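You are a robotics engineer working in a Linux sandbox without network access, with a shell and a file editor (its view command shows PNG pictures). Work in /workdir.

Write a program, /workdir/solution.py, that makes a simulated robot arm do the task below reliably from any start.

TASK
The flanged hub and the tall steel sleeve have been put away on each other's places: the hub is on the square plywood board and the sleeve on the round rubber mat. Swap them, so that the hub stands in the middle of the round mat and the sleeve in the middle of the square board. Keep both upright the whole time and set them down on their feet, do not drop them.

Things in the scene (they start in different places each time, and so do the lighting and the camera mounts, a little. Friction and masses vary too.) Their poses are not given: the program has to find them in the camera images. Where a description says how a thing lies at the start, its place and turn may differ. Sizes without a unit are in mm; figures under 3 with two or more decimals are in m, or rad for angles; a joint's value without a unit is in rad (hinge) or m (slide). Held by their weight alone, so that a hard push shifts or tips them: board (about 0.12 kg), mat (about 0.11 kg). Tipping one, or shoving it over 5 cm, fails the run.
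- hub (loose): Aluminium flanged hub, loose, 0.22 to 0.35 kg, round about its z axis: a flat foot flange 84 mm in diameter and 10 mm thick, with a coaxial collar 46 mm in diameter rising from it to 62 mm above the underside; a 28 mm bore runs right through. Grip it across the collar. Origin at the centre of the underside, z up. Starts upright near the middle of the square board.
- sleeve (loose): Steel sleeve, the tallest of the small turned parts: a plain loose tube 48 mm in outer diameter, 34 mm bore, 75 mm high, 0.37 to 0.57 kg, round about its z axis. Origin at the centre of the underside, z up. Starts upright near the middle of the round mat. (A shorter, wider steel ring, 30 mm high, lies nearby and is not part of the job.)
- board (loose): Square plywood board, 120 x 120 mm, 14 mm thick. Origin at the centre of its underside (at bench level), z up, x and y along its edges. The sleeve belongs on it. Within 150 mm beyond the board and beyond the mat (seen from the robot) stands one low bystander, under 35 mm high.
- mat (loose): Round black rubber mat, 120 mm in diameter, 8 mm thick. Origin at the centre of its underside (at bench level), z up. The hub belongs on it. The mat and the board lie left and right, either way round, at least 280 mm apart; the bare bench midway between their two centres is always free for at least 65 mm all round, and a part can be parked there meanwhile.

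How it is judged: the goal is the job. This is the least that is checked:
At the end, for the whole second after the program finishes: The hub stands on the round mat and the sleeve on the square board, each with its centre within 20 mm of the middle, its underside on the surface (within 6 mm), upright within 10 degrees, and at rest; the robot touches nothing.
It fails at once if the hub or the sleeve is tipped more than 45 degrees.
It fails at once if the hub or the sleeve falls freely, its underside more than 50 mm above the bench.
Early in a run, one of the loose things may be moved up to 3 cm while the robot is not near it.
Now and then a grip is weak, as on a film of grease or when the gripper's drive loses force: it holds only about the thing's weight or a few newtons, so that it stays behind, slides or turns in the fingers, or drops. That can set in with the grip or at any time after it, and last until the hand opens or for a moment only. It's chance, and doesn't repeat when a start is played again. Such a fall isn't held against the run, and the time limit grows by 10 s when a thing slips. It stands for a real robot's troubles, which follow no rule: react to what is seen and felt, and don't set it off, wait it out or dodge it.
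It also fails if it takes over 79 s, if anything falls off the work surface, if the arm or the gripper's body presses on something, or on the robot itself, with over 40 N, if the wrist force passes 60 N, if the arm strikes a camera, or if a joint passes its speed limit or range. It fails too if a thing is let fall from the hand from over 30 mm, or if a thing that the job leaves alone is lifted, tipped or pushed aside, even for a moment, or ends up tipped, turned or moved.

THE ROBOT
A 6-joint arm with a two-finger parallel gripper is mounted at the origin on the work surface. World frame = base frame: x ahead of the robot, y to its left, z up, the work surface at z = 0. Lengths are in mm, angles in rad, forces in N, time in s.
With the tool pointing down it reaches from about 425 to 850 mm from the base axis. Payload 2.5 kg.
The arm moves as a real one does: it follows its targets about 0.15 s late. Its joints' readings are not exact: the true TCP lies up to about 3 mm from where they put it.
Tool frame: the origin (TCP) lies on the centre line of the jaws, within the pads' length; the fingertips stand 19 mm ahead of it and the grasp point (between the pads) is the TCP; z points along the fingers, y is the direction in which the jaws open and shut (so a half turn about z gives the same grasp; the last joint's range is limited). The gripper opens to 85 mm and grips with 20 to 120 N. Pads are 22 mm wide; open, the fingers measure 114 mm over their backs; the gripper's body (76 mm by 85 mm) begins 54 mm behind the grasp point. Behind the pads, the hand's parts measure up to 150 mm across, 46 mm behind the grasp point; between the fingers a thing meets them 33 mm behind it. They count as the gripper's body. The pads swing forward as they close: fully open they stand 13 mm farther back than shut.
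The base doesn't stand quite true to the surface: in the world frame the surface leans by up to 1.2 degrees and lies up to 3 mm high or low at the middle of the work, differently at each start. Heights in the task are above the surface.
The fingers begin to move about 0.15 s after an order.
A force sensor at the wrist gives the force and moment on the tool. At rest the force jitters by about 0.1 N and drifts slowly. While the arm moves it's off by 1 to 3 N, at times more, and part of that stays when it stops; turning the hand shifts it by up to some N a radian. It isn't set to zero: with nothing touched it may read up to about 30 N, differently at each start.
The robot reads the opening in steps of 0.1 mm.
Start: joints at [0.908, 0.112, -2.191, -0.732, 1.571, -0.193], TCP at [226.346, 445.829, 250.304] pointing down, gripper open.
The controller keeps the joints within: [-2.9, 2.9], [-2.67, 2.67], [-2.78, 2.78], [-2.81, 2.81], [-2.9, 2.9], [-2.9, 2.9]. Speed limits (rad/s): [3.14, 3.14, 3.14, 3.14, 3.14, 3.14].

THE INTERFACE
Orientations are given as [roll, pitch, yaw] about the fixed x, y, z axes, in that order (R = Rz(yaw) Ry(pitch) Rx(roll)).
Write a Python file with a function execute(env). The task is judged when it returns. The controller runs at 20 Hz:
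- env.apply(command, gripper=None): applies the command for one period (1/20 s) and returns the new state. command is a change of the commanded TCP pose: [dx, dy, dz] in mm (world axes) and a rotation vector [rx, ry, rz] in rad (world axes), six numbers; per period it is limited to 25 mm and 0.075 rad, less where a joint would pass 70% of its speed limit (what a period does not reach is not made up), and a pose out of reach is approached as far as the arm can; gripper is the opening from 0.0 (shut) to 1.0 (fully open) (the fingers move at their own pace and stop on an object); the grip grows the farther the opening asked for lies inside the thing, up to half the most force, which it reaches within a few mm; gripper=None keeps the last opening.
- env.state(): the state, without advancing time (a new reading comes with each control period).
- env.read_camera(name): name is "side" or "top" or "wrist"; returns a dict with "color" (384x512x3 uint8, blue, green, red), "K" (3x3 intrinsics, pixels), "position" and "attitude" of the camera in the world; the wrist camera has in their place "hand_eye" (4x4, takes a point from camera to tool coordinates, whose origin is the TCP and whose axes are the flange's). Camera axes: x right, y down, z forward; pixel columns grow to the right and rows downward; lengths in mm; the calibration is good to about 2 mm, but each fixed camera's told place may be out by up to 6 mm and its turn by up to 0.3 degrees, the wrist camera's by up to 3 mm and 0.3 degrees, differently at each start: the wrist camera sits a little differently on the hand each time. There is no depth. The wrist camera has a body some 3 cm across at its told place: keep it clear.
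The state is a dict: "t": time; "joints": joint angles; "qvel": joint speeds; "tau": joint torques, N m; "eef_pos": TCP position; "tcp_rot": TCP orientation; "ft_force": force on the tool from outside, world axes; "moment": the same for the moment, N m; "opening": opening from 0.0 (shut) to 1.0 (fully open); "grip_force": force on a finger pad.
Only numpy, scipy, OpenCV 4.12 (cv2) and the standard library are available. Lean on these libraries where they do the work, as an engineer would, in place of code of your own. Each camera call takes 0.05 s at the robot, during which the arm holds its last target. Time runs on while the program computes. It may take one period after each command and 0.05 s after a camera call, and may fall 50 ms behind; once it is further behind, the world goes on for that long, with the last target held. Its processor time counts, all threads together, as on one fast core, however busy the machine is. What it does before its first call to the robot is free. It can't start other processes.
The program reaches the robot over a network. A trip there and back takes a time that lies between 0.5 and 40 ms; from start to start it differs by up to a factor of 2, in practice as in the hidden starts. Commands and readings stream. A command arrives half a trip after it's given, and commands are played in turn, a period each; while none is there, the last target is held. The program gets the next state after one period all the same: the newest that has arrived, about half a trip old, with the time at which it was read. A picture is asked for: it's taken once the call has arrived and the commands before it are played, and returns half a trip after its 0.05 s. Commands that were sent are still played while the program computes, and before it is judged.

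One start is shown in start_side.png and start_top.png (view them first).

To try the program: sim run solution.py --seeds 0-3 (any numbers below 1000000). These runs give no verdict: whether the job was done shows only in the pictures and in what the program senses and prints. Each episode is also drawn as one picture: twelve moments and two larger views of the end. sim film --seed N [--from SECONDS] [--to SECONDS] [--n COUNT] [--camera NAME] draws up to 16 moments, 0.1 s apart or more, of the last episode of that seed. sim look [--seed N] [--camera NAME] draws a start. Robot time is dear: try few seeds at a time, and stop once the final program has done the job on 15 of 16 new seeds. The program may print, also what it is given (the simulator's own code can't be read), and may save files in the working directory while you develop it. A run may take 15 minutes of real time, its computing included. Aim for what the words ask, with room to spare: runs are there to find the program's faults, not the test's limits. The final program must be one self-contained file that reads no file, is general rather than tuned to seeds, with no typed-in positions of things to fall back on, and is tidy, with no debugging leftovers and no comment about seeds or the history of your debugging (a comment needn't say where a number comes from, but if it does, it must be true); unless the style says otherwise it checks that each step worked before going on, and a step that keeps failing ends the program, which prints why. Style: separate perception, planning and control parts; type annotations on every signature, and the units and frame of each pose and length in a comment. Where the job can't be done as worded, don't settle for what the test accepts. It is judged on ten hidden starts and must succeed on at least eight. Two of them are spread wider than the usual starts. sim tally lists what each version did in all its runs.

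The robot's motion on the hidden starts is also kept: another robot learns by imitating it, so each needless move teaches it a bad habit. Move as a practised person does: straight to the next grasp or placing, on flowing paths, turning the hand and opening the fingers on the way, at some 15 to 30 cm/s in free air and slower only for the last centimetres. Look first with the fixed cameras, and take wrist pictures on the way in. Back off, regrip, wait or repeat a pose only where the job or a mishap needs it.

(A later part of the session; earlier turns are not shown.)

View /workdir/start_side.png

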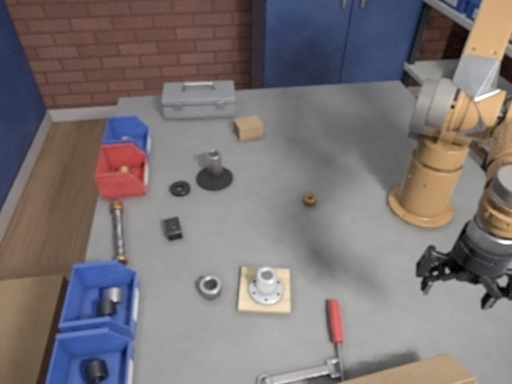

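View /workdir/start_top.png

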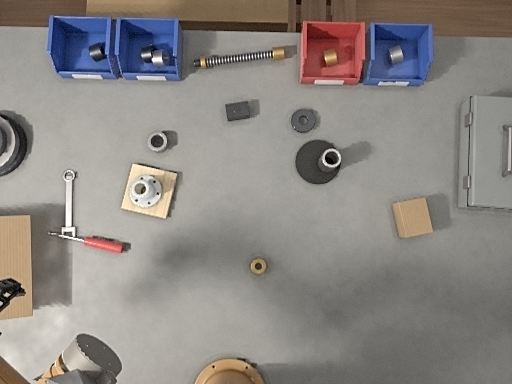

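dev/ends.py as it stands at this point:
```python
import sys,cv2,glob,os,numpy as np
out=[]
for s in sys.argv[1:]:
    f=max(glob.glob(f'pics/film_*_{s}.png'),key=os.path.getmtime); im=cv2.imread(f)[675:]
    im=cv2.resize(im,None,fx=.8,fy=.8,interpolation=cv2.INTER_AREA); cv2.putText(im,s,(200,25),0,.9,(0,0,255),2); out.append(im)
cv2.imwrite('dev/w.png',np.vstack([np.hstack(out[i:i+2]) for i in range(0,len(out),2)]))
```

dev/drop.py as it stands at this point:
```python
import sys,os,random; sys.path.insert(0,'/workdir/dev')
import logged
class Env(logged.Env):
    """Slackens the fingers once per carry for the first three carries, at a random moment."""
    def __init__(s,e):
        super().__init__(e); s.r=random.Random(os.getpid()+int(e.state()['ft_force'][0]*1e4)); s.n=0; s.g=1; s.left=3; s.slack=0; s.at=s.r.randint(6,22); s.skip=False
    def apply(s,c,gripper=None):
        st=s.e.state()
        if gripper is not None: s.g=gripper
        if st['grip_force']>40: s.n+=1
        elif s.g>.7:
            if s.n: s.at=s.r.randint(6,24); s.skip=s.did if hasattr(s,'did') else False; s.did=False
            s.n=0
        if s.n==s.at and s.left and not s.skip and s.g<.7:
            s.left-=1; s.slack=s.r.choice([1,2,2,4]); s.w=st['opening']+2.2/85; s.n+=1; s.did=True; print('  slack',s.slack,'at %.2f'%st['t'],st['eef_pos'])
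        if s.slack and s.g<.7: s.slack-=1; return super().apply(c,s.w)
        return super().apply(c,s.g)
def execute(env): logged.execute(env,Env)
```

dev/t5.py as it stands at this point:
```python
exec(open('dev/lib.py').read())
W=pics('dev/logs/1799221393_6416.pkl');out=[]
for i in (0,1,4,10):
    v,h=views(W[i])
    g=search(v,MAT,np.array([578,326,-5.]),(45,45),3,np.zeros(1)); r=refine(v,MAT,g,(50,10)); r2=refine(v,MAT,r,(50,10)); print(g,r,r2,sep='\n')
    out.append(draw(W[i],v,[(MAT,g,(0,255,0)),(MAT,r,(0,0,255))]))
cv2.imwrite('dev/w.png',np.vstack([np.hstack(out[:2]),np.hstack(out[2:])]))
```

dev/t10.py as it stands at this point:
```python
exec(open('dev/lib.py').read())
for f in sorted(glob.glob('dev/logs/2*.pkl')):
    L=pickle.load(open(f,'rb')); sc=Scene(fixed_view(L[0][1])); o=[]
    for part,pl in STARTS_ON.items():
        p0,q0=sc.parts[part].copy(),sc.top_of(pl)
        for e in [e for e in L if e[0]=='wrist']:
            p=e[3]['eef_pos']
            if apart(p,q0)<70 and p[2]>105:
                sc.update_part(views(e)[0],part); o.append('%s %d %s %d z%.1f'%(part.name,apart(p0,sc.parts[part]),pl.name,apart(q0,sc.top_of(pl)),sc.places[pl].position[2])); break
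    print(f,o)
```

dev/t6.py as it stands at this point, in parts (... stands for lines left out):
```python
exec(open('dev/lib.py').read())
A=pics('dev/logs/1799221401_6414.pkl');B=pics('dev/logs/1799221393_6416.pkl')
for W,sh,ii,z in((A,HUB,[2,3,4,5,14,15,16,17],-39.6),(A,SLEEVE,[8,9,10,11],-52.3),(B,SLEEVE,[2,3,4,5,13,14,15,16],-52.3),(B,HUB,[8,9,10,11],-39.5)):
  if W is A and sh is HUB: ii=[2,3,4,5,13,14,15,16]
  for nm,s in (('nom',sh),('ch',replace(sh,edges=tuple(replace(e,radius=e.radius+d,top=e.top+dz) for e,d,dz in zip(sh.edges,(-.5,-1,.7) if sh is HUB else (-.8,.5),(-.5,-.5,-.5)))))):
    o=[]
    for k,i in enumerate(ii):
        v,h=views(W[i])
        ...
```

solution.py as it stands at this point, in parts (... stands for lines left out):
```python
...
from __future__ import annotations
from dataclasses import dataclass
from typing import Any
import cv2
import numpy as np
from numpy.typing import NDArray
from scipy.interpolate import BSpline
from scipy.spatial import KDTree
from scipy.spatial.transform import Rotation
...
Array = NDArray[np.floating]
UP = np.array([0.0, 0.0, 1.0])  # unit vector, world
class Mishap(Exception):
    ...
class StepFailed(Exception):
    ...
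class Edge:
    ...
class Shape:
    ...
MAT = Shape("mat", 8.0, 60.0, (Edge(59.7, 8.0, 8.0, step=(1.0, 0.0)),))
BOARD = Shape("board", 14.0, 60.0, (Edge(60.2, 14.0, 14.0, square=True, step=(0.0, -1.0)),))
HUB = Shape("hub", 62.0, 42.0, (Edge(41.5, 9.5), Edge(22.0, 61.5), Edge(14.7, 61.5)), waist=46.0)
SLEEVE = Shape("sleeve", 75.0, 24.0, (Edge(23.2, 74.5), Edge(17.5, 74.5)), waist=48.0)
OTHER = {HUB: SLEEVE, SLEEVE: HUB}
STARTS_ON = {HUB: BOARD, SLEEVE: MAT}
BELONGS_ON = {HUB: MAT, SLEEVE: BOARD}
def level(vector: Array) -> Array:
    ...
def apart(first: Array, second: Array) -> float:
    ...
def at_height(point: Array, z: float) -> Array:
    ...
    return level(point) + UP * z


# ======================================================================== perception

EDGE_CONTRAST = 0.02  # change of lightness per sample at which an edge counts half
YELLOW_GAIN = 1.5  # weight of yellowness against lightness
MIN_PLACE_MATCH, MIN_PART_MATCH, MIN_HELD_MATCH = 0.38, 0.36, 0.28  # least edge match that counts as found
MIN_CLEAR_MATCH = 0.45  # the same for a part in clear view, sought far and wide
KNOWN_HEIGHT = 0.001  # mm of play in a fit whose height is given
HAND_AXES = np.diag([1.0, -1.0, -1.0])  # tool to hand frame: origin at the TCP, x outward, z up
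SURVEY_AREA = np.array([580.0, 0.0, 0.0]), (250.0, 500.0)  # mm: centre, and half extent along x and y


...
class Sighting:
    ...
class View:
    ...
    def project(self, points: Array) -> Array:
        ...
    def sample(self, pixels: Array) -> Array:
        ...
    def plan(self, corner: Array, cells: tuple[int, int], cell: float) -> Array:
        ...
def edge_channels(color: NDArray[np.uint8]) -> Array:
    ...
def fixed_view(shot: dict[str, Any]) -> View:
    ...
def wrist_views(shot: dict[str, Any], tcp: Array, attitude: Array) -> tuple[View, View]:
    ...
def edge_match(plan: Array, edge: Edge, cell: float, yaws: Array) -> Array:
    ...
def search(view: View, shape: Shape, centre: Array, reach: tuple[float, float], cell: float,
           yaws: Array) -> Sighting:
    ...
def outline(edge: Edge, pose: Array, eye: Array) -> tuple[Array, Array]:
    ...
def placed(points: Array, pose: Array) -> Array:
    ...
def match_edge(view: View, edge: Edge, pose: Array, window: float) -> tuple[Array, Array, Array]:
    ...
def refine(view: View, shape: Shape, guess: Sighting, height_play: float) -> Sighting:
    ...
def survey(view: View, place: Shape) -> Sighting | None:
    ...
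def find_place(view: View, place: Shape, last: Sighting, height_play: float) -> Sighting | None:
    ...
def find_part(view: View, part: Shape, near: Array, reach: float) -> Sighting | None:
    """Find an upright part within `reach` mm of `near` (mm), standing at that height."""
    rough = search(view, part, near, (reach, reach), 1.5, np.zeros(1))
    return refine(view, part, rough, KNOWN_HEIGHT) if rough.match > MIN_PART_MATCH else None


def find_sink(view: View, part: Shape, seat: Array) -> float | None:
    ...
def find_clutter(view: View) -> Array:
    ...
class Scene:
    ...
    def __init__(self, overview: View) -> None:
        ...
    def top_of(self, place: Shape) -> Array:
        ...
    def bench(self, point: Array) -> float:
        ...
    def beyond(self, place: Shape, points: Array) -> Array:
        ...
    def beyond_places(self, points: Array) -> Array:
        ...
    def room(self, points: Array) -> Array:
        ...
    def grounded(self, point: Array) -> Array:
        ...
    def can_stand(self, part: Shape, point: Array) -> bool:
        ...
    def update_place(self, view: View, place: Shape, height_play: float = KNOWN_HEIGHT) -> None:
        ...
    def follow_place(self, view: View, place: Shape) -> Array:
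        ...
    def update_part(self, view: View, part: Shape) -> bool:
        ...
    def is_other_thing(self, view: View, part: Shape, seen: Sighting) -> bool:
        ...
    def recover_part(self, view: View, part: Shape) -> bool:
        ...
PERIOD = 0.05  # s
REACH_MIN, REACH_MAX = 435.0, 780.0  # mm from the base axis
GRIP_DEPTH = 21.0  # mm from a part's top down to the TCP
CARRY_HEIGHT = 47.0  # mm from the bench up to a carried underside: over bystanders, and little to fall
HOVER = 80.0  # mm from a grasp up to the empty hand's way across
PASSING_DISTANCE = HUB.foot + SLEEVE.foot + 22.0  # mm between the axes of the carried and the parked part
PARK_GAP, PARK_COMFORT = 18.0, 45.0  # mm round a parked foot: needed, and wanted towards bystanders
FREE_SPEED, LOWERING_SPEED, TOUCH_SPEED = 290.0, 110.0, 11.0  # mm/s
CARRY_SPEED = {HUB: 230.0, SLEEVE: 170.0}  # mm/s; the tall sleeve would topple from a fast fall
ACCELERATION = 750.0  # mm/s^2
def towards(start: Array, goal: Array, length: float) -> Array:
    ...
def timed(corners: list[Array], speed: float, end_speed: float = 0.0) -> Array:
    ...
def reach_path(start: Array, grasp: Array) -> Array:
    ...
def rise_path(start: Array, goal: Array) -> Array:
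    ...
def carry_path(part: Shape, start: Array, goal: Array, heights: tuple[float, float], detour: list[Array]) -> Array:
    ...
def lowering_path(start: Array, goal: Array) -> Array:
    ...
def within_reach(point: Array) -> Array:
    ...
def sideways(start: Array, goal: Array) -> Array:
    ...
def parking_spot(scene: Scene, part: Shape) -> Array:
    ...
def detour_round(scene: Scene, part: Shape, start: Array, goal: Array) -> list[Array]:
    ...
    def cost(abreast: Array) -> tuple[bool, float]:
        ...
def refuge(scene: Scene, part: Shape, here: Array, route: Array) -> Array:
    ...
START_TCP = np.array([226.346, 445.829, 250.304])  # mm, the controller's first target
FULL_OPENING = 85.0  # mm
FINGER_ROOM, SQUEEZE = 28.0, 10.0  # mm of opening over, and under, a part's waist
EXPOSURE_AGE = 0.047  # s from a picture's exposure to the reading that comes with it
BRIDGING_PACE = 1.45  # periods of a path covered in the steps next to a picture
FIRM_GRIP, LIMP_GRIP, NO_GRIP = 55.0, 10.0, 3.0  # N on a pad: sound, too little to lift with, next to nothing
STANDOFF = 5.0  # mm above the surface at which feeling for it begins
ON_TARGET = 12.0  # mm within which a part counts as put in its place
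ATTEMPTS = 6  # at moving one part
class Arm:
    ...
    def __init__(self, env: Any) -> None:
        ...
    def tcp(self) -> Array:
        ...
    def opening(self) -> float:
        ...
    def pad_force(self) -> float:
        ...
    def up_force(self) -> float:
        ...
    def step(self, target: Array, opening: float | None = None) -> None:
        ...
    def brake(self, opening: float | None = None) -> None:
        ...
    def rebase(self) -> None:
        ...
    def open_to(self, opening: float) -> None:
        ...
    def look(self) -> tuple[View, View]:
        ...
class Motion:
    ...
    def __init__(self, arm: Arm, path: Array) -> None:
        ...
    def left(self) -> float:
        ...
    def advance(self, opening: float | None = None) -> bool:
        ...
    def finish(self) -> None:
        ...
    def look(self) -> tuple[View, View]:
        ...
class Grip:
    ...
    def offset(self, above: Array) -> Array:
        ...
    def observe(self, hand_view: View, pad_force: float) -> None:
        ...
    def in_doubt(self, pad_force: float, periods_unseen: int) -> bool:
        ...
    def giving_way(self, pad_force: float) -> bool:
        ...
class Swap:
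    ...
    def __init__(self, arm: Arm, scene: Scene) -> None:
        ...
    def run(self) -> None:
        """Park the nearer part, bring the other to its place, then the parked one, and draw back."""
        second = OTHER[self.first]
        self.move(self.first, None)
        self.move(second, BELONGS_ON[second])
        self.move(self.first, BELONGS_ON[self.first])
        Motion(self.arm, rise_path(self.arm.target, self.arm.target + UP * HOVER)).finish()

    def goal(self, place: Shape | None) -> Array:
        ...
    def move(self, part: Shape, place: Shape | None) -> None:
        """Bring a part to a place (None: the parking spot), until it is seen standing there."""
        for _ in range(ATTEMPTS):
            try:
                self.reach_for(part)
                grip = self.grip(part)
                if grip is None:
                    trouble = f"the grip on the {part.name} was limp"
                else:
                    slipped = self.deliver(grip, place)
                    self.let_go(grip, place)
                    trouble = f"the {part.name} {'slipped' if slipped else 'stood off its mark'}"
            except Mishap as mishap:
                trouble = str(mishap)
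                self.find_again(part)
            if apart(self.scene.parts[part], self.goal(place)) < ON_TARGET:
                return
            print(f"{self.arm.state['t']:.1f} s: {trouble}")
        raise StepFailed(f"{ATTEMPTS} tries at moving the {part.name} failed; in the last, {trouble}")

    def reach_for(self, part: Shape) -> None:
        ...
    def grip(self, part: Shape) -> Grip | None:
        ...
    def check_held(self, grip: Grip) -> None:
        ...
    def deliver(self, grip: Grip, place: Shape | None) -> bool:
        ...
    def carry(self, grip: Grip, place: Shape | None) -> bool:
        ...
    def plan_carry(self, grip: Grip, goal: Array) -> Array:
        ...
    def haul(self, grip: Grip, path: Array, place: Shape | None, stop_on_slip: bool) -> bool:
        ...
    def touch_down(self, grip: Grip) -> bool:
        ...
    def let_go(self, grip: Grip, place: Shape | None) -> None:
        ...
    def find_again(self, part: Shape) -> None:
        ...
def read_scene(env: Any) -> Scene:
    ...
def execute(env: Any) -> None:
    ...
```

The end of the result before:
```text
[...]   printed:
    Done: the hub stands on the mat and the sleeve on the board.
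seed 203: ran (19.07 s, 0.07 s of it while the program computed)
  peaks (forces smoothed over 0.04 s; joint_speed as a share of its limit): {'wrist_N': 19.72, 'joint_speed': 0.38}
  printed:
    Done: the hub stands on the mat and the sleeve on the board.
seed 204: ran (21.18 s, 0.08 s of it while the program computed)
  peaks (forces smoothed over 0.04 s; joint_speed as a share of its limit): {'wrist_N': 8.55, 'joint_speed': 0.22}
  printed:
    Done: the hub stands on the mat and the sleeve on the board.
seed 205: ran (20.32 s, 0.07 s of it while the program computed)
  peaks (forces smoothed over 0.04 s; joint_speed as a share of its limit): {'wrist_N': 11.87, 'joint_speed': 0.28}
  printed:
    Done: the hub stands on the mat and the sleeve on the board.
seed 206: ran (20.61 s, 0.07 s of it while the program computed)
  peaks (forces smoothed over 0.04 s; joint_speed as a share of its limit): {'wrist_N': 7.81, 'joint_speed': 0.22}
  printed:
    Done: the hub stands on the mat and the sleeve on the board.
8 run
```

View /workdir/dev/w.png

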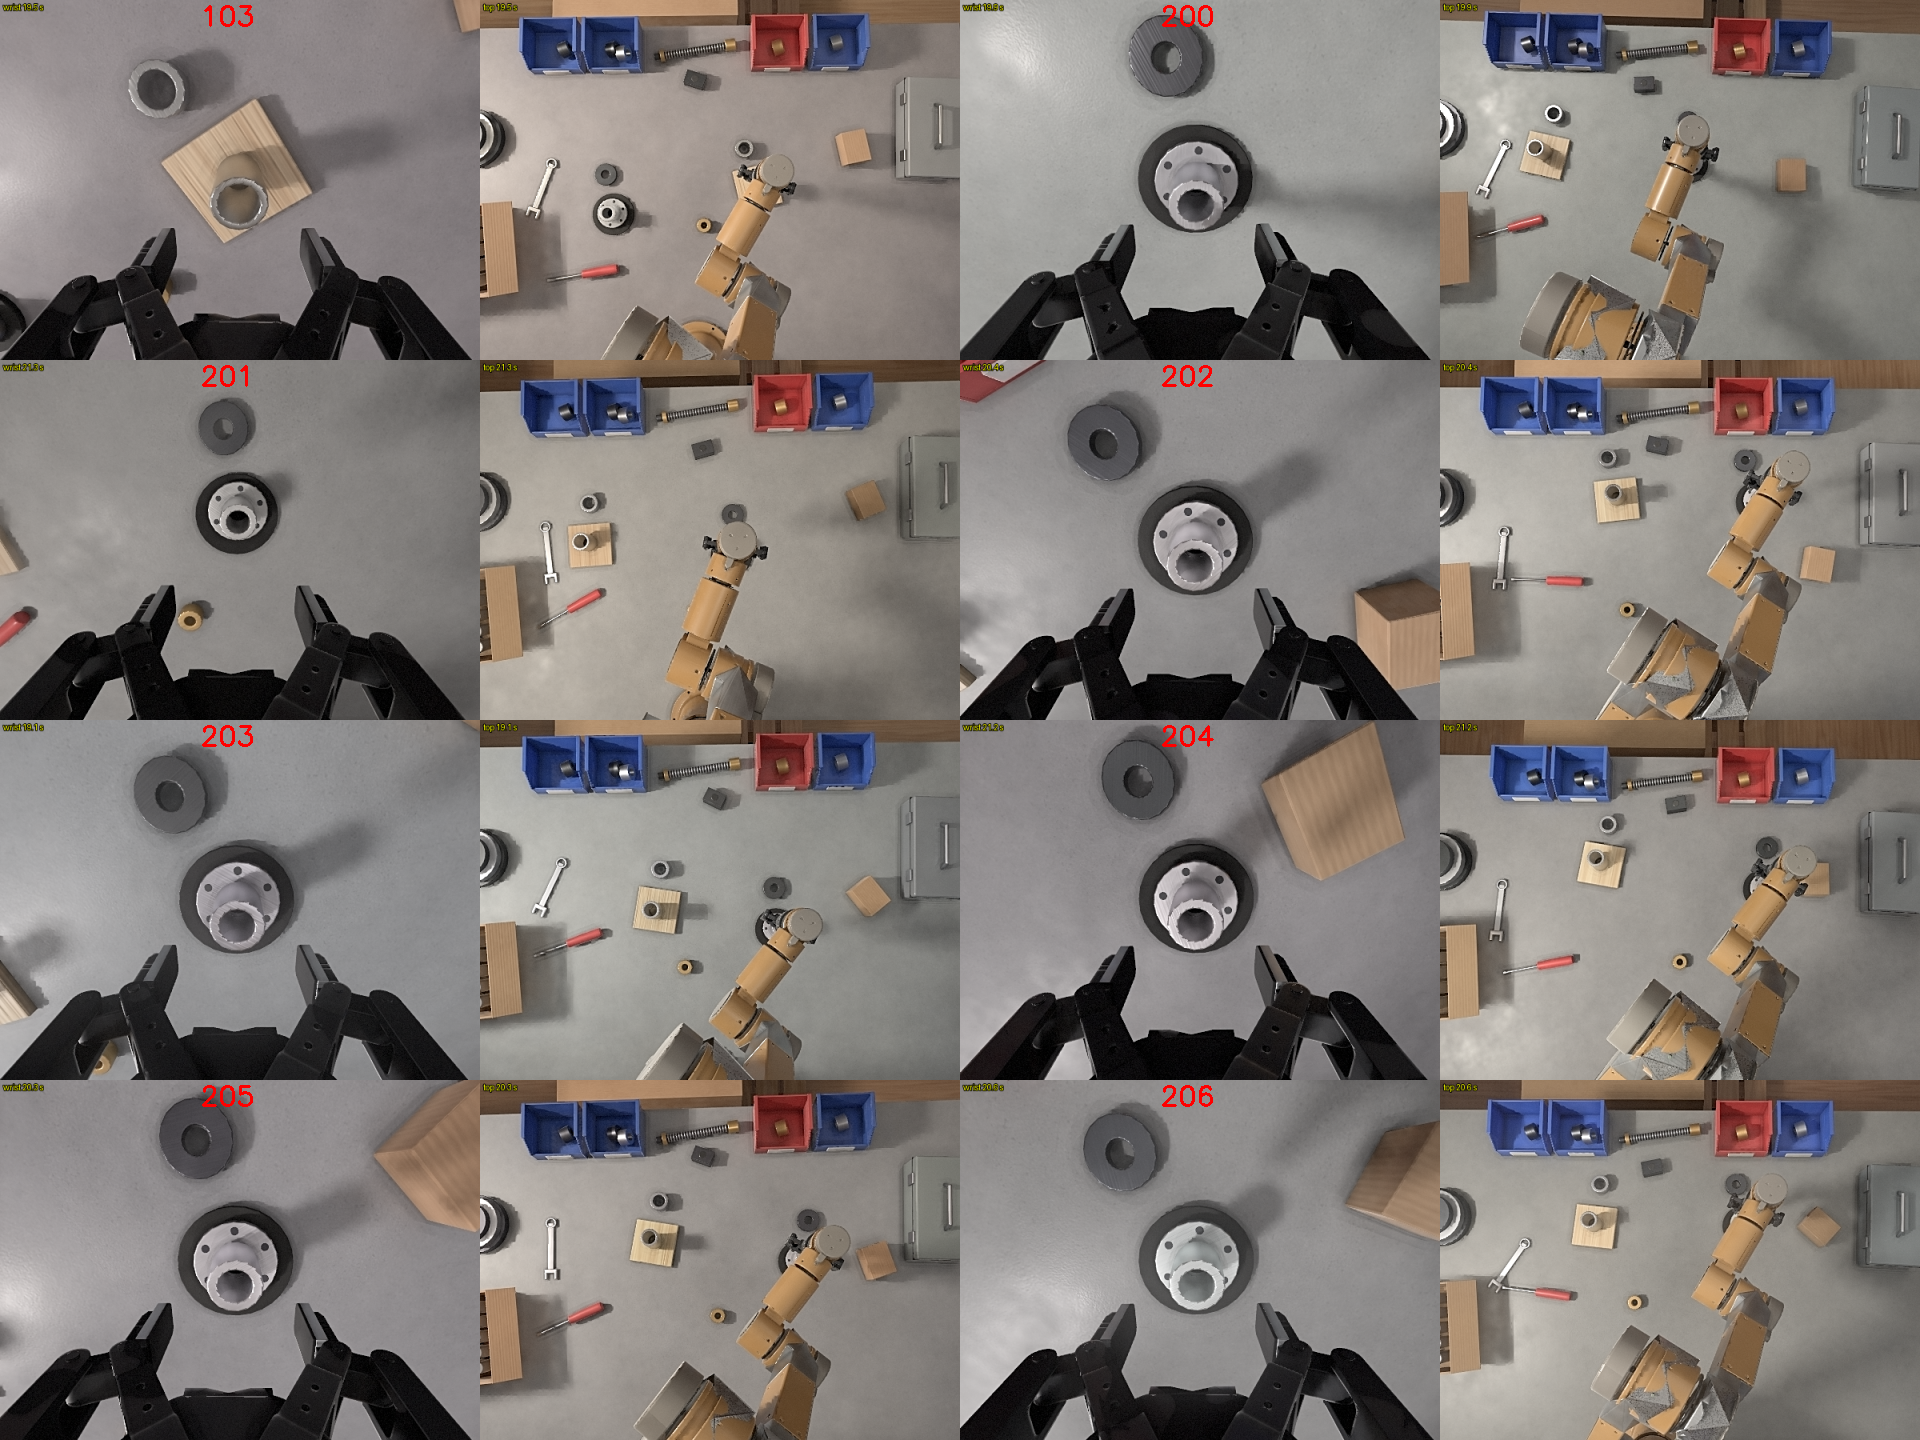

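```bash
cd /workdir; sim film --seed 201 --from 17 --to 21 --n 16 --camera wrist; cp pics/part_*_201.png dev/w201.png;  sim run dev/logged.py --seeds 201
```

View /workdir/dev/w201.png

```text
picture: /workdir/pics/part_1_201.png
seed 201: ran (20.02 s, 0.12 s of it while the program computed)
  peaks (forces smoothed over 0.04 s; joint_speed as a share of its limit): {'wrist_N': 12.9, 'joint_speed': 0.35}
  printed:
      hub seat [ -3.9   0.  -42.5] 3.2:0.0/61 3.8:0.0/61 5.9:0.5/0 | down 0.37s dz -4.6 sink 0.5 off 1.0
      sleeve seat [ -2.7   0.3 -55.6] 8.8:0.0/61 10.9:0.0/62 12.7:-0.5/0 | down 0.37s dz 0.9 sink -0.5 off 3.7
      hub seat [ -4.5   0.  -42.8] 15.6:-0.5/61 16.2:0.5/61 18.0:0.0/0 | down 0.37s dz -0.4 sink 0.0 off 3.0
    Done: the hub stands on the mat and the sleeve on the board.
      [] {'part:hub': (0.44, 0), 'part:sleeve': (0.59, 0), 'place:board': (0.51, 0), 'place:mat': (0.57, 0)}
    /workdir/dev/logs/22669_18945.pkl
seed 201 drawn, picture: /workdir/pics/film_61_201.png
1 run
```

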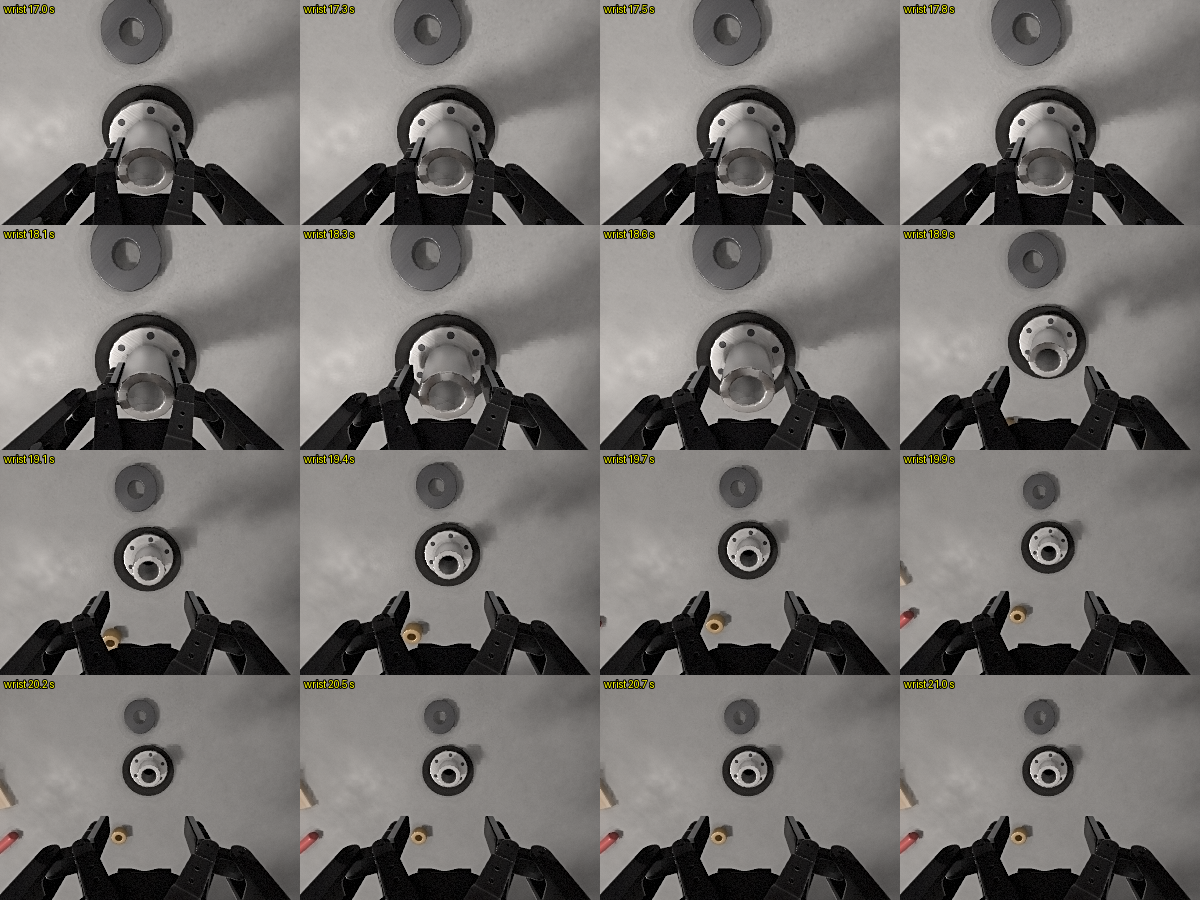

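```bash
cd /workdir; cat > dev/t11.py <<'E'
exec(open('dev/lib.py').read())
R={1.5:[],1.0:[]};N={1.5:[],1.0:[]}
for f in sorted(glob.glob('dev/logs/2*.pkl')):
    if f[9:14]<'22139' or f[9:14]=='22280': continue
    for e in pics(f):
        s=e[3];o=s['opening']*85
        if s['eef_pos'][2]<54 and (o>58 or s['grip_force']>55) and s['eef_pos'][2]>34 and abs(s['eef_pos']-e[2]['eef_pos']).max()<1.2:
            h=views(e)[1]
            for c in R:
                m=[search(h,HUB,np.array([d,d,-42.3]),(12,12),c,np.zeros(1)).match for d in (0,.4,.8)]
                if max(m)>.38: R[c].append(min(m))
for e in pics('dev/logs/1799221401_6414.pkl')[15:17]+pics('dev/logs/22139_6647.pkl')[-3:]+pics('dev/logs/22280_16280.pkl')[-4:]:
    for c in N: N[c]+=[search(views(e)[1],p,np.array([0,0,21-p.height]),(12,12),c,np.zeros(1)).match for p in OTHER]
for c in R: print(c,len(R[c]),np.sort(R[c])[:12],'empty',np.sort(N[c])[-4:])
E
python3 dev/t11.py
```

```text
1.5 29 [0.38 0.4  0.42 0.43 0.44 0.44 0.45 0.45 0.47 0.47 0.49 0.5 ] empty [0.33 0.34 0.39 0.41]
1.0 28 [0.39 0.4  0.47 0.47 0.47 0.47 0.49 0.5  0.5  0.52 0.52 0.52] empty [0.26 0.3  0.31 0.31]
```

```bash
cd /workdir; python3 - <<'E'
s=open('solution.py').read()
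def rep(a,b):
    global s
    assert s.count(a)==1,(s.count(a),a); s=s.replace(a,b)
rep("(reach, reach), 1.5, np.zeros(1))","(reach, reach), 1.0 if reach < 20 else 1.5, np.zeros(1))")
rep("0.38, 0.36, 0.28","0.38, 0.33, 0.28")
rep("        Motion(self.arm, rise_path(self.arm.target, self.arm.target + UP * HOVER)).finish()\n",
'''        clear = self.scene.parts[self.first][2] + self.first.height + HOVER - GRIP_DEPTH  # mm, TCP height
        if self.arm.target[2] < clear:
            Motion(self.arm, rise_path(self.arm.target, at_height(self.arm.target, clear))).finish()
''')
rep('''        for _ in range(ATTEMPTS):
            try:''','''        for _ in range(ATTEMPTS):
            trouble = ""
            try:''')
rep('''                    trouble = f"the {part.name} {'slipped' if slipped else 'stood off its mark'}"
''','''                    if slipped:
                        trouble = f"the {part.name} slipped"
''')
rep('''            if apart(self.scene.parts[part], self.goal(place)) < ON_TARGET:
                return
            print(f"{self.arm.state['t']:.1f} s: {trouble}")
''','''            arrived = apart(self.scene.parts[part], self.goal(place)) < ON_TARGET
            if trouble or not arrived:
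                trouble = trouble or f"the {part.name} stood off its mark"
                print(f"{self.arm.state['t']:.1f} s: {trouble}")
            if arrived:
                return
''')
open('solution.py','w').write(s)
E
python3 -m pyflakes solution.py; sim run solution.py --seeds 300-307 | grep -v drawn; python3 dev/ends.py $(seq 300 307)
```

View /workdir/dev/w.png

```text
seed 300: ran (19.38 s, 0.09 s of it while the program computed)
  peaks (forces smoothed over 0.04 s; joint_speed as a share of its limit): {'wrist_N': 22.36, 'joint_speed': 0.33}
  printed:
    Done: the hub stands on the mat and the sleeve on the board.
seed 301: ran (18.6 s, 0.09 s of it while the program computed)
  peaks (forces smoothed over 0.04 s; joint_speed as a share of its limit): {'wrist_N': 12.01, 'joint_speed': 0.32}
  printed:
    Done: the hub stands on the mat and the sleeve on the board.
seed 302: ran (20.6 s, 0.09 s of it while the program computed)
  peaks (forces smoothed over 0.04 s; joint_speed as a share of its limit): {'wrist_N': 8.71, 'joint_speed': 0.21}
  printed:
    Done: the hub stands on the mat and the sleeve on the board.
seed 303: ran (20.15 s, 0.08 s of it while the program computed)
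  peaks (forces smoothed over 0.04 s; joint_speed as a share of its limit): {'wrist_N': 10.21, 'joint_speed': 0.29}
  printed:
    Done: the hub stands on the mat and the sleeve on the board.
seed 304: ran (20.37 s, 0.07 s of it while the program computed)
  peaks (forces smoothed over 0.04 s; joint_speed as a share of its limit): {'wrist_N': 6.02, 'joint_speed': 0.22}
  printed:
    Done: the hub stands on the mat and the sleeve on the board.
seed 305: ran (19.95 s, 0.07 s of it while the program computed)
  peaks (forces smoothed over 0.04 s; joint_speed as a share of its limit): {'wrist_N': 7.77, 'joint_speed': 0.28}
  printed:
    Done: the hub stands on the mat and the sleeve on the board.
seed 306: ran (18.31 s, 0.07 s of it while the program computed)
  peaks (forces smoothed over 0.04 s; joint_speed as a share of its limit): {'wrist_N': 10.56, 'joint_speed': 0.33}
  printed:
    Done: the hub stands on the mat and the sleeve on the board.
seed 307: ran (21.18 s, 0.08 s of it while the program computed)
  peaks (forces smoothed over 0.04 s; joint_speed as a share of its limit): {'wrist_N': 8.72, 'joint_speed': 0.28}
  printed:
    Done: the hub stands on the mat and the sleeve on the board.
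8 run
```

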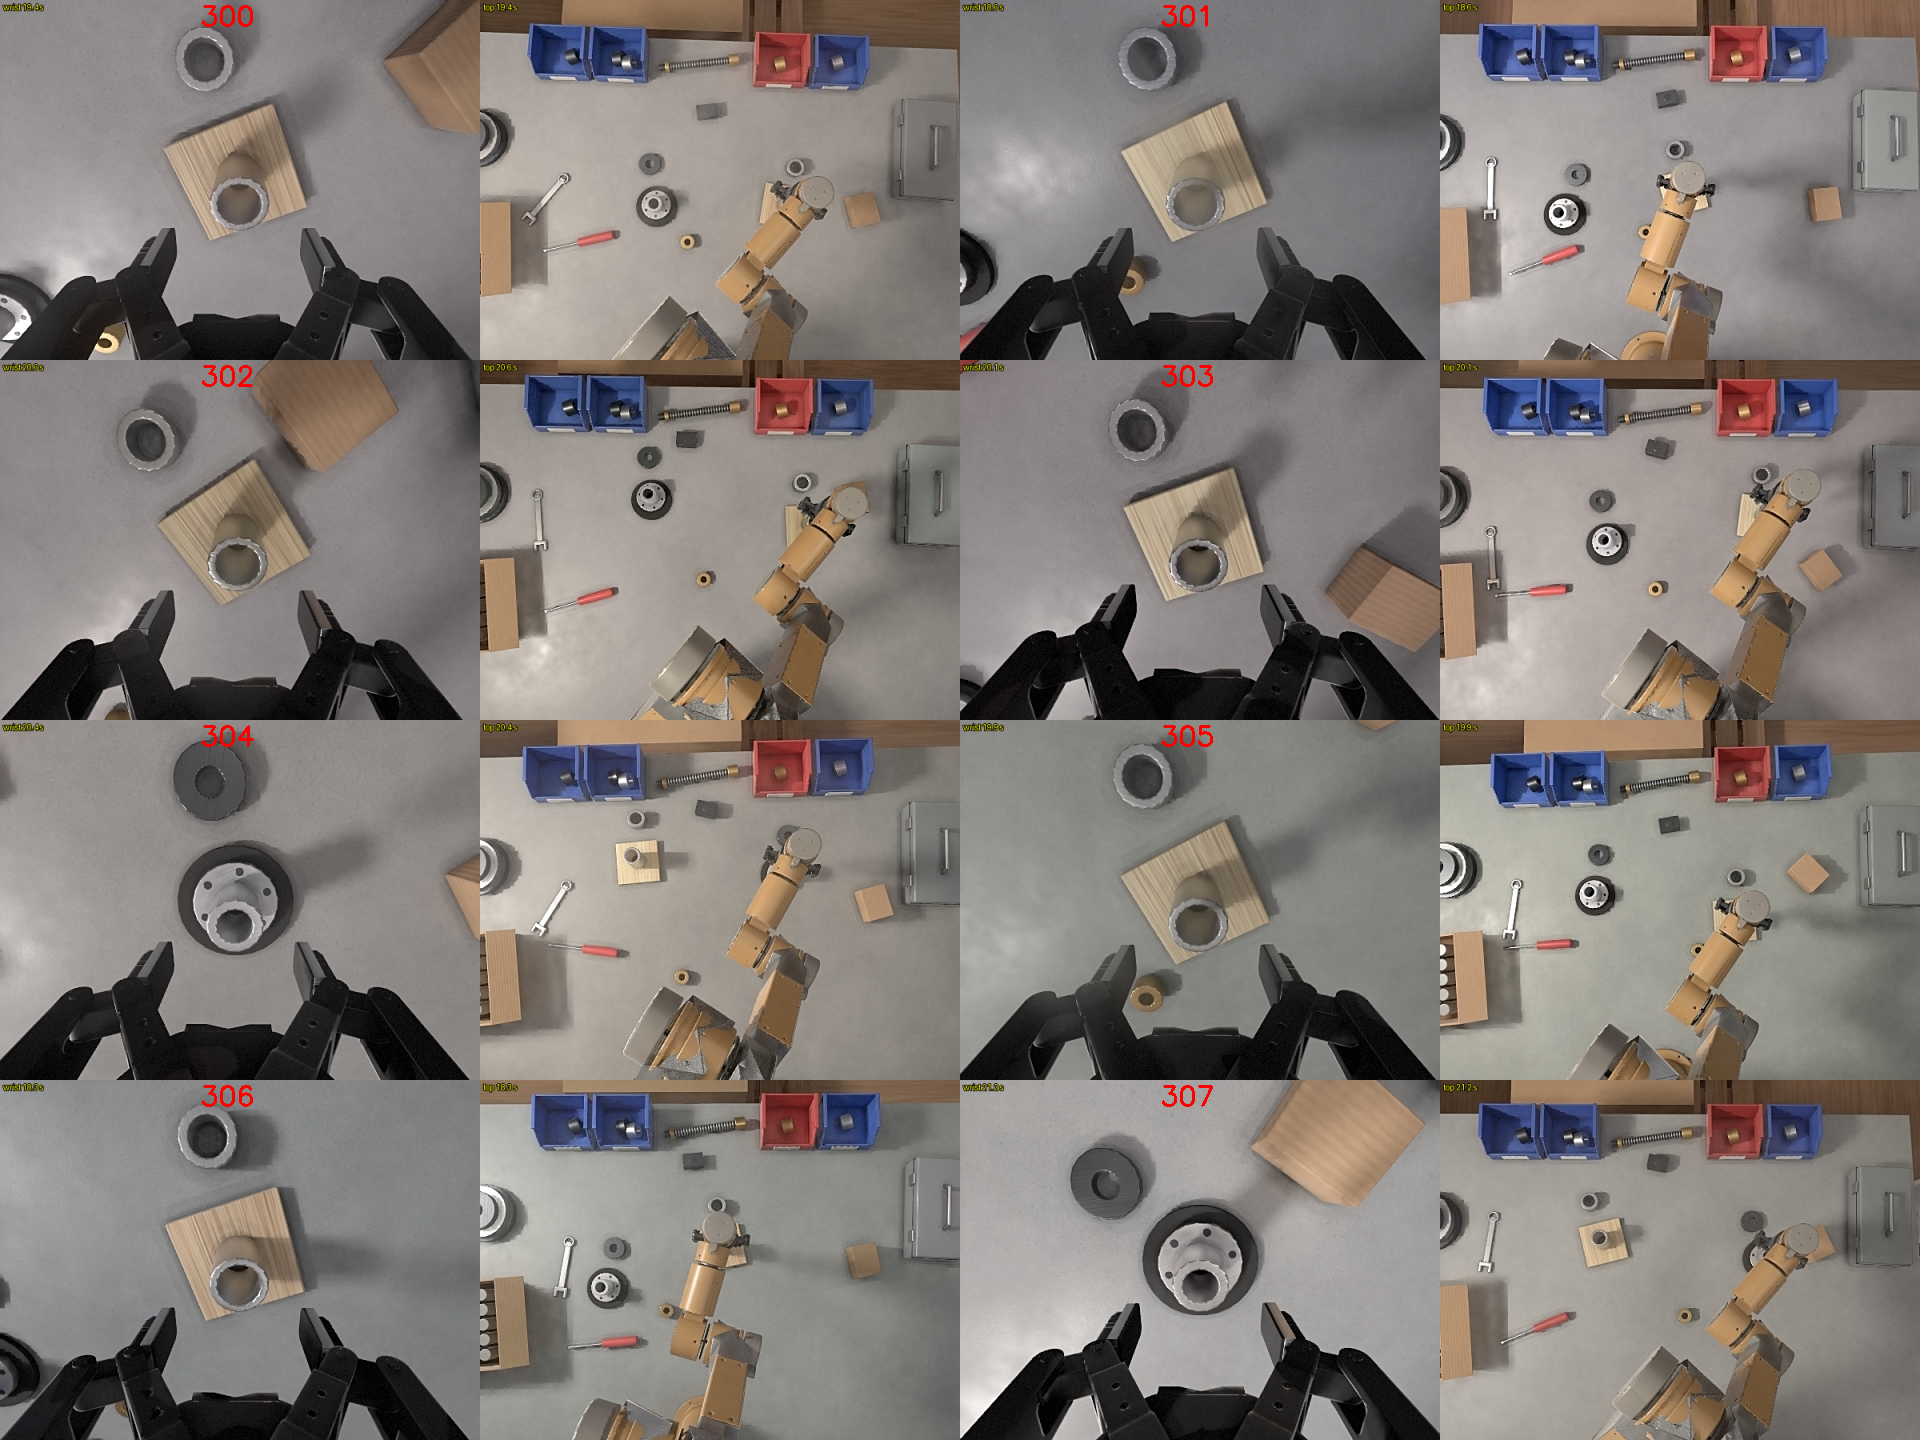

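```bash
cd /workdir; sim run solution.py --seeds 308-315 | grep -v drawn; python3 dev/ends.py $(seq 308 315); sim run dev/drop.py --seeds 19,24 | grep -v drawn; sim tally
```

View /workdir/dev/w.png

```text
seed 308: ran (20.65 s, 0.07 s of it while the program computed)
  peaks (forces smoothed over 0.04 s; joint_speed as a share of its limit): {'wrist_N': 9.33, 'joint_speed': 0.22}
  printed:
    Done: the hub stands on the mat and the sleeve on the board.
seed 309: ran (19.67 s, 0.07 s of it while the program computed)
  peaks (forces smoothed over 0.04 s; joint_speed as a share of its limit): {'wrist_N': 16.59, 'joint_speed': 0.34}
  printed:
    Done: the hub stands on the mat and the sleeve on the board.
seed 310: ran (20.87 s, 0.07 s of it while the program computed)
  peaks (forces smoothed over 0.04 s; joint_speed as a share of its limit): {'wrist_N': 15.53, 'joint_speed': 0.25}
  printed:
    Done: the hub stands on the mat and the sleeve on the board.
seed 311: ran (19.43 s, 0.07 s of it while the program computed)
  peaks (forces smoothed over 0.04 s; joint_speed as a share of its limit): {'wrist_N': 19.96, 'joint_speed': 0.34}
  printed:
    Done: the hub stands on the mat and the sleeve on the board.
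seed 312: ran (20.16 s, 0.07 s of it while the program computed)
  peaks (forces smoothed over 0.04 s; joint_speed as a share of its limit): {'wrist_N': 7.36, 'joint_speed': 0.23}
  printed:
    Done: the hub stands on the mat and the sleeve on the board.
seed 313: ran (19.82 s, 0.07 s of it while the program computed)
  peaks (forces smoothed over 0.04 s; joint_speed as a share of its limit): {'wrist_N': 12.44, 'joint_speed': 0.32}
  printed:
    Done: the hub stands on the mat and the sleeve on the board.
seed 314: ran (20.61 s, 0.08 s of it while the program computed)
  peaks (forces smoothed over 0.04 s; joint_speed as a share of its limit): {'wrist_N': 10.2, 'joint_speed': 0.23}
  printed:
    Done: the hub stands on the mat and the sleeve on the board.
seed 315: ran (22.87 s, 0.07 s of it while the program computed)
  peaks (forces smoothed over 0.04 s; joint_speed as a share of its limit): {'wrist_N': 11.12, 'joint_speed': 0.25}
  printed:
    17.6 s: the hub slipped
    Done: the hub stands on the mat and the sleeve on the board.
8 run
seed 19: ran (29.21 s, 0.12 s of it while the program computed)
  peaks (forces smoothed over 0.04 s; joint_speed as a share of its limit): {'wrist_N': 10.11, 'joint_speed': 0.3}
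  printed:
      slack 2 at 3.33 [577.3 222.3  65.8]
    4.6 s: the sleeve slid out of the fingers
      sleeve seat [ -2.5   1.4 -55.3] 3.4:0.0/62 3.8:41.5/60 6.5:5.0/68 6.7:5.0/68 7.2:5.0/68 9.1:5.0/0 | down 0.37s dz -0.6 sink 5.0 off 1.5
      slack 4 at 12.58 [533.7 -86.2  86. ]
    13.9 s: the hub slid out of the fingers
      hub seat [ -2.    0.8 -42.4] 12.0:-0.5/61 13.0:-0.5/0 16.0:0.5/61 17.0:0.0/61 18.7:-0.5/0 | down 0.37s dz 1.0 sink -0.5 off 3.2
      slack 2 at 21.73 [599.7  16.9  94.9]
    23.0 s: the sleeve slid out of the fingers
      sleeve seat [ -2.3   1.1 -55.6] 21.5:0.5/64 22.1:0.5/0 25.0:0.0/62 25.4:0.0/62 27.2:1.0/0 | down 0.37s dz -0.8 sink 1.0 off 2.7
    Done: the hub stands on the mat and the sleeve on the board.
      [] {'part:hub': (0.47, 0), 'part:sleeve': (0.58, 0), 'place:mat': (0.49, 0), 'place:board': (0.51, 0)}
    /workdir/dev/logs/22907_12228.pkl
seed 24: ran (22.57 s, 0.12 s of it while the program computed)
  peaks (forces smoothed over 0.04 s; joint_speed as a share of its limit): {'wrist_N': 9.34, 'joint_speed': 0.32}
  printed:
      slack 1 at 3.44 [438.1  83.1  81.3]
      sleeve seat [ -4.1   2.1 -55.8] 3.4:-0.5/62 3.9:8.5/62 4.0:10.5/62 4.5:10.5/62 6.7:10.5/0 | down 0.37s dz -3.7 sink 10.5 off 1.6
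      hub seat [ -3.7   1.4 -42.4] 9.5:-2.0/65 11.1:-2.5/65 12.6:-2.0/0 | down 0.37s dz 2.2 sink -2.0 off 2.8
      slack 1 at 15.56 [ 426.9 -106.8   90.3]
      sleeve seat [ -2.8   1.6 -55.3] 15.4:0.0/64 16.0:13.0/68 16.1:13.0/68 17.5:13.0/0 | down 0.37s dz 1.3 sink 13.0 off 74.4
    17.5 s: the sleeve slipped
      sleeve seat [ -0.7   1.6 -54.8] 18.6:-0.5/65 18.8:-0.5/65 20.6:1.5/0 | down 0.37s dz -0.0 sink 1.5 off 2.2
    Done: the hub stands on the mat and the sleeve on the board.
      [] {'part:hub': (0.52, 0), 'part:sleeve': (0.57, 0), 'place:mat': (0.45, 0), 'place:board': (0.5, 0)}
    /workdir/dev/logs/22899_12229.pkl
2 run
version 1, dev/grab.py: 12 runs, on seeds 0-11; peak wrist force 0 N, highest fall 0 mm, largest shift of a thing to be left alone 0 mm
version 2, dev/explore.py: 3 runs, on seeds 0-2; peak wrist force 3 N, highest fall 0 mm, largest shift of a thing to be left alone 0 mm
version 3, dev/logged.py: 2 runs, on seeds 0-1; peak wrist force 25 N, highest fall 0 mm, largest shift of a thing to be left alone 0 mm
version 4, dev/logged.py: 4 runs, on seeds 2-5; peak wrist force 19 N, highest fall 0 mm, largest shift of a thing to be left alone 0 mm
version 5, dev/logged.py: 4 runs, on seeds 6-9; peak wrist force 17 N, highest fall 0 mm, largest shift of a thing to be left alone 0 mm
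version 6, dev/drop.py: 4 runs, on seeds 10-13; peak wrist force 18 N, highest fall 0 mm, largest shift of a thing to be left alone 0 mm
version 7, dev/drop.py: 10 runs, on seeds 14-20,24; peak wrist force 33 N, highest fall 34 mm, largest shift of a thing to be left alone 0 mm
version 8, dev/moved.py: 4 runs, on seeds 21-23; peak wrist force 40 N, highest fall 1 mm, largest shift of a thing to be left alone 2 mm
version 9, dev/logged.py: 4 runs, on seeds 4,22,103,201; peak wrist force 36 N, highest fall 0 mm, largest shift of a thing to be left alone 0 mm
version 10, solution.py: 8 runs, on seeds 100-107; peak wrist force 40 N, highest fall 0 mm, largest shift of a thing to be left alone 0 mm
version 11, solution.py: 8 runs, on seeds 103,200-206; peak wrist force 24 N, highest fall 0 mm, largest shift of a thing to be left alone 0 mm
version 12, solution.py as it stands: 16 runs, on seeds 300-315; peak wrist force 22 N, highest fall 0 mm, largest shift of a thing to be left alone 0 mm
```

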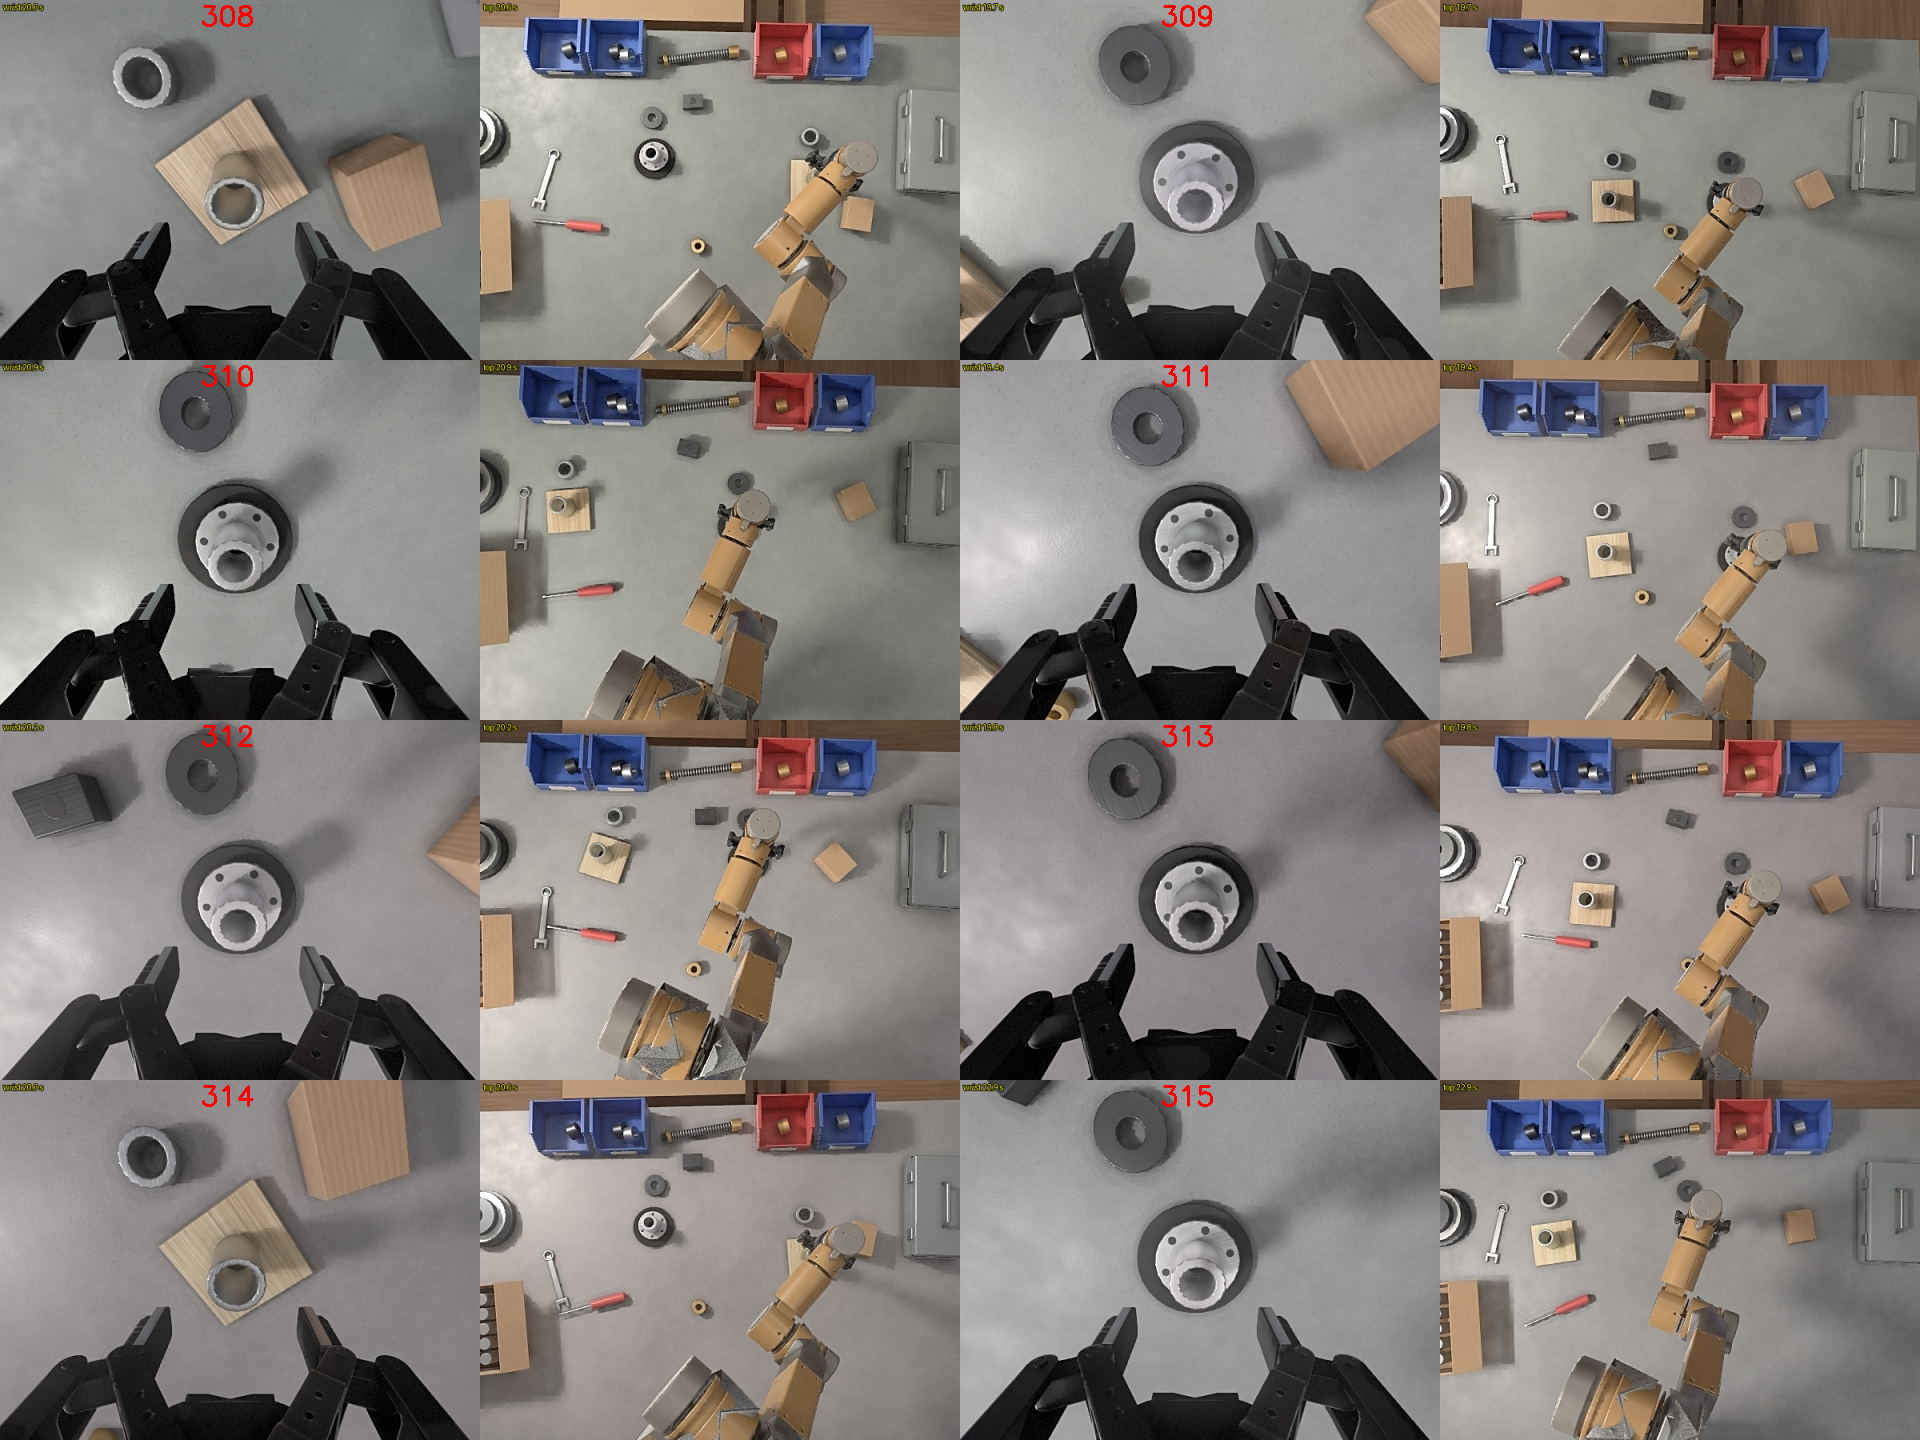

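```bash
cd /workdir; grep -nEi "seed|debug|open\(|pickle|global |print\(" solution.py; python3 - <<'E'
import ast
t=ast.parse(open('solution.py').read())
print([f.name for f in ast.walk(t) if isinstance(f,ast.FunctionDef) and (f.returns is None or any(a.annotation is None and a.arg!='self' for a in f.args.args))])
E
wc -l solution.py; sed -n 1,95p solution.py
```

```text
705:                print(f"{self.arm.state['t']:.1f} s: {trouble}")
888:        print("Done: the hub stands on the mat and the sleeve on the board.")
890:        print(f"Stopped: {failure}.")
[]
890 solution.py
"""Swap the flanged hub and the steel sleeve between the plywood board and the rubber mat.

The nearer part is parked on a bare spot midway, the other is carried round it to its place, and
the parked part follows. The top camera gives the layout, wrist pictures on the way in correct
it, and every set-down is felt with the force sensor.

Units: mm, rad, N, s. Positions and directions are in the world (robot base) frame unless a comment
names another: a thing's own frame, or the hand frame (origin at the TCP, x outward, z up).
"""
from __future__ import annotations

from dataclasses import dataclass
from typing import Any

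import cv2
import numpy as np
from numpy.typing import NDArray
from scipy.interpolate import BSpline
from scipy.spatial import KDTree
from scipy.spatial.transform import Rotation

cv2.setNumThreads(1)

Array = NDArray[np.floating]
UP = np.array([0.0, 0.0, 1.0])  # unit vector, world


class Mishap(Exception):
    """A step went wrong and left the hand empty; the part has to be found again."""


class StepFailed(Exception):
    """A step kept failing; the message says why."""


# ======================================================================== the things

@dataclass(frozen=True)
class Edge:
    """A level round or square edge about a thing's z axis."""
    radius: float  # mm; half the side of a square
    top: float  # mm above the thing's underside
    wall: float = 0.0  # mm of wall below the edge, whose foot is the outline on the near side
    square: bool = False
    step: tuple[float, float] | None = None  # (lightness, yellowness) sign going outward, if known


@dataclass(frozen=True)
class Shape:
    """A part, or a place on which a part stands."""
    name: str
    height: float  # mm above the underside
    foot: float  # mm, radius of the underside (half the side of the board)
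    edges: tuple[Edge, ...]
    waist: float = 0.0  # mm, diameter where the fingers grip


# The edges are those a camera sees: chamfers and blur put them up to 1 mm off the nominal sizes.
MAT = Shape("mat", 8.0, 60.0, (Edge(59.7, 8.0, 8.0, step=(1.0, 0.0)),))
BOARD = Shape("board", 14.0, 60.0, (Edge(60.2, 14.0, 14.0, square=True, step=(0.0, -1.0)),))
HUB = Shape("hub", 62.0, 42.0, (Edge(41.5, 9.5), Edge(22.0, 61.5), Edge(14.7, 61.5)), waist=46.0)
SLEEVE = Shape("sleeve", 75.0, 24.0, (Edge(23.2, 74.5), Edge(17.5, 74.5)), waist=48.0)
OTHER = {HUB: SLEEVE, SLEEVE: HUB}
STARTS_ON = {HUB: BOARD, SLEEVE: MAT}
BELONGS_ON = {HUB: MAT, SLEEVE: BOARD}


def level(vector: Array) -> Array:
    """The horizontal part of a vector."""
    return vector * np.array([1.0, 1.0, 0.0])


def apart(first: Array, second: Array) -> float:
    """Horizontal distance (mm) between two points (mm)."""
    return float(np.linalg.norm(level(first - second)))


def at_height(point: Array, z: float) -> Array:
    """The point (mm) moved to the height z (mm)."""
    return level(point) + UP * z


# ======================================================================== perception

EDGE_CONTRAST = 0.02  # change of lightness per sample at which an edge counts half
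YELLOW_GAIN = 1.5  # weight of yellowness against lightness
MIN_PLACE_MATCH, MIN_PART_MATCH, MIN_HELD_MATCH = 0.38, 0.33, 0.28  # least edge match that counts as found
MIN_CLEAR_MATCH = 0.45  # the same for a part in clear view, sought far and wide
KNOWN_HEIGHT = 0.001  # mm of play in a fit whose height is given
HAND_AXES = np.diag([1.0, -1.0, -1.0])  # tool to hand frame: origin at the TCP, x outward, z up
SURVEY_AREA = np.array([580.0, 0.0, 0.0]), (250.0, 500.0)  # mm: centre, and half extent along x and y


@dataclass(frozen=True)
class Sighting:
```

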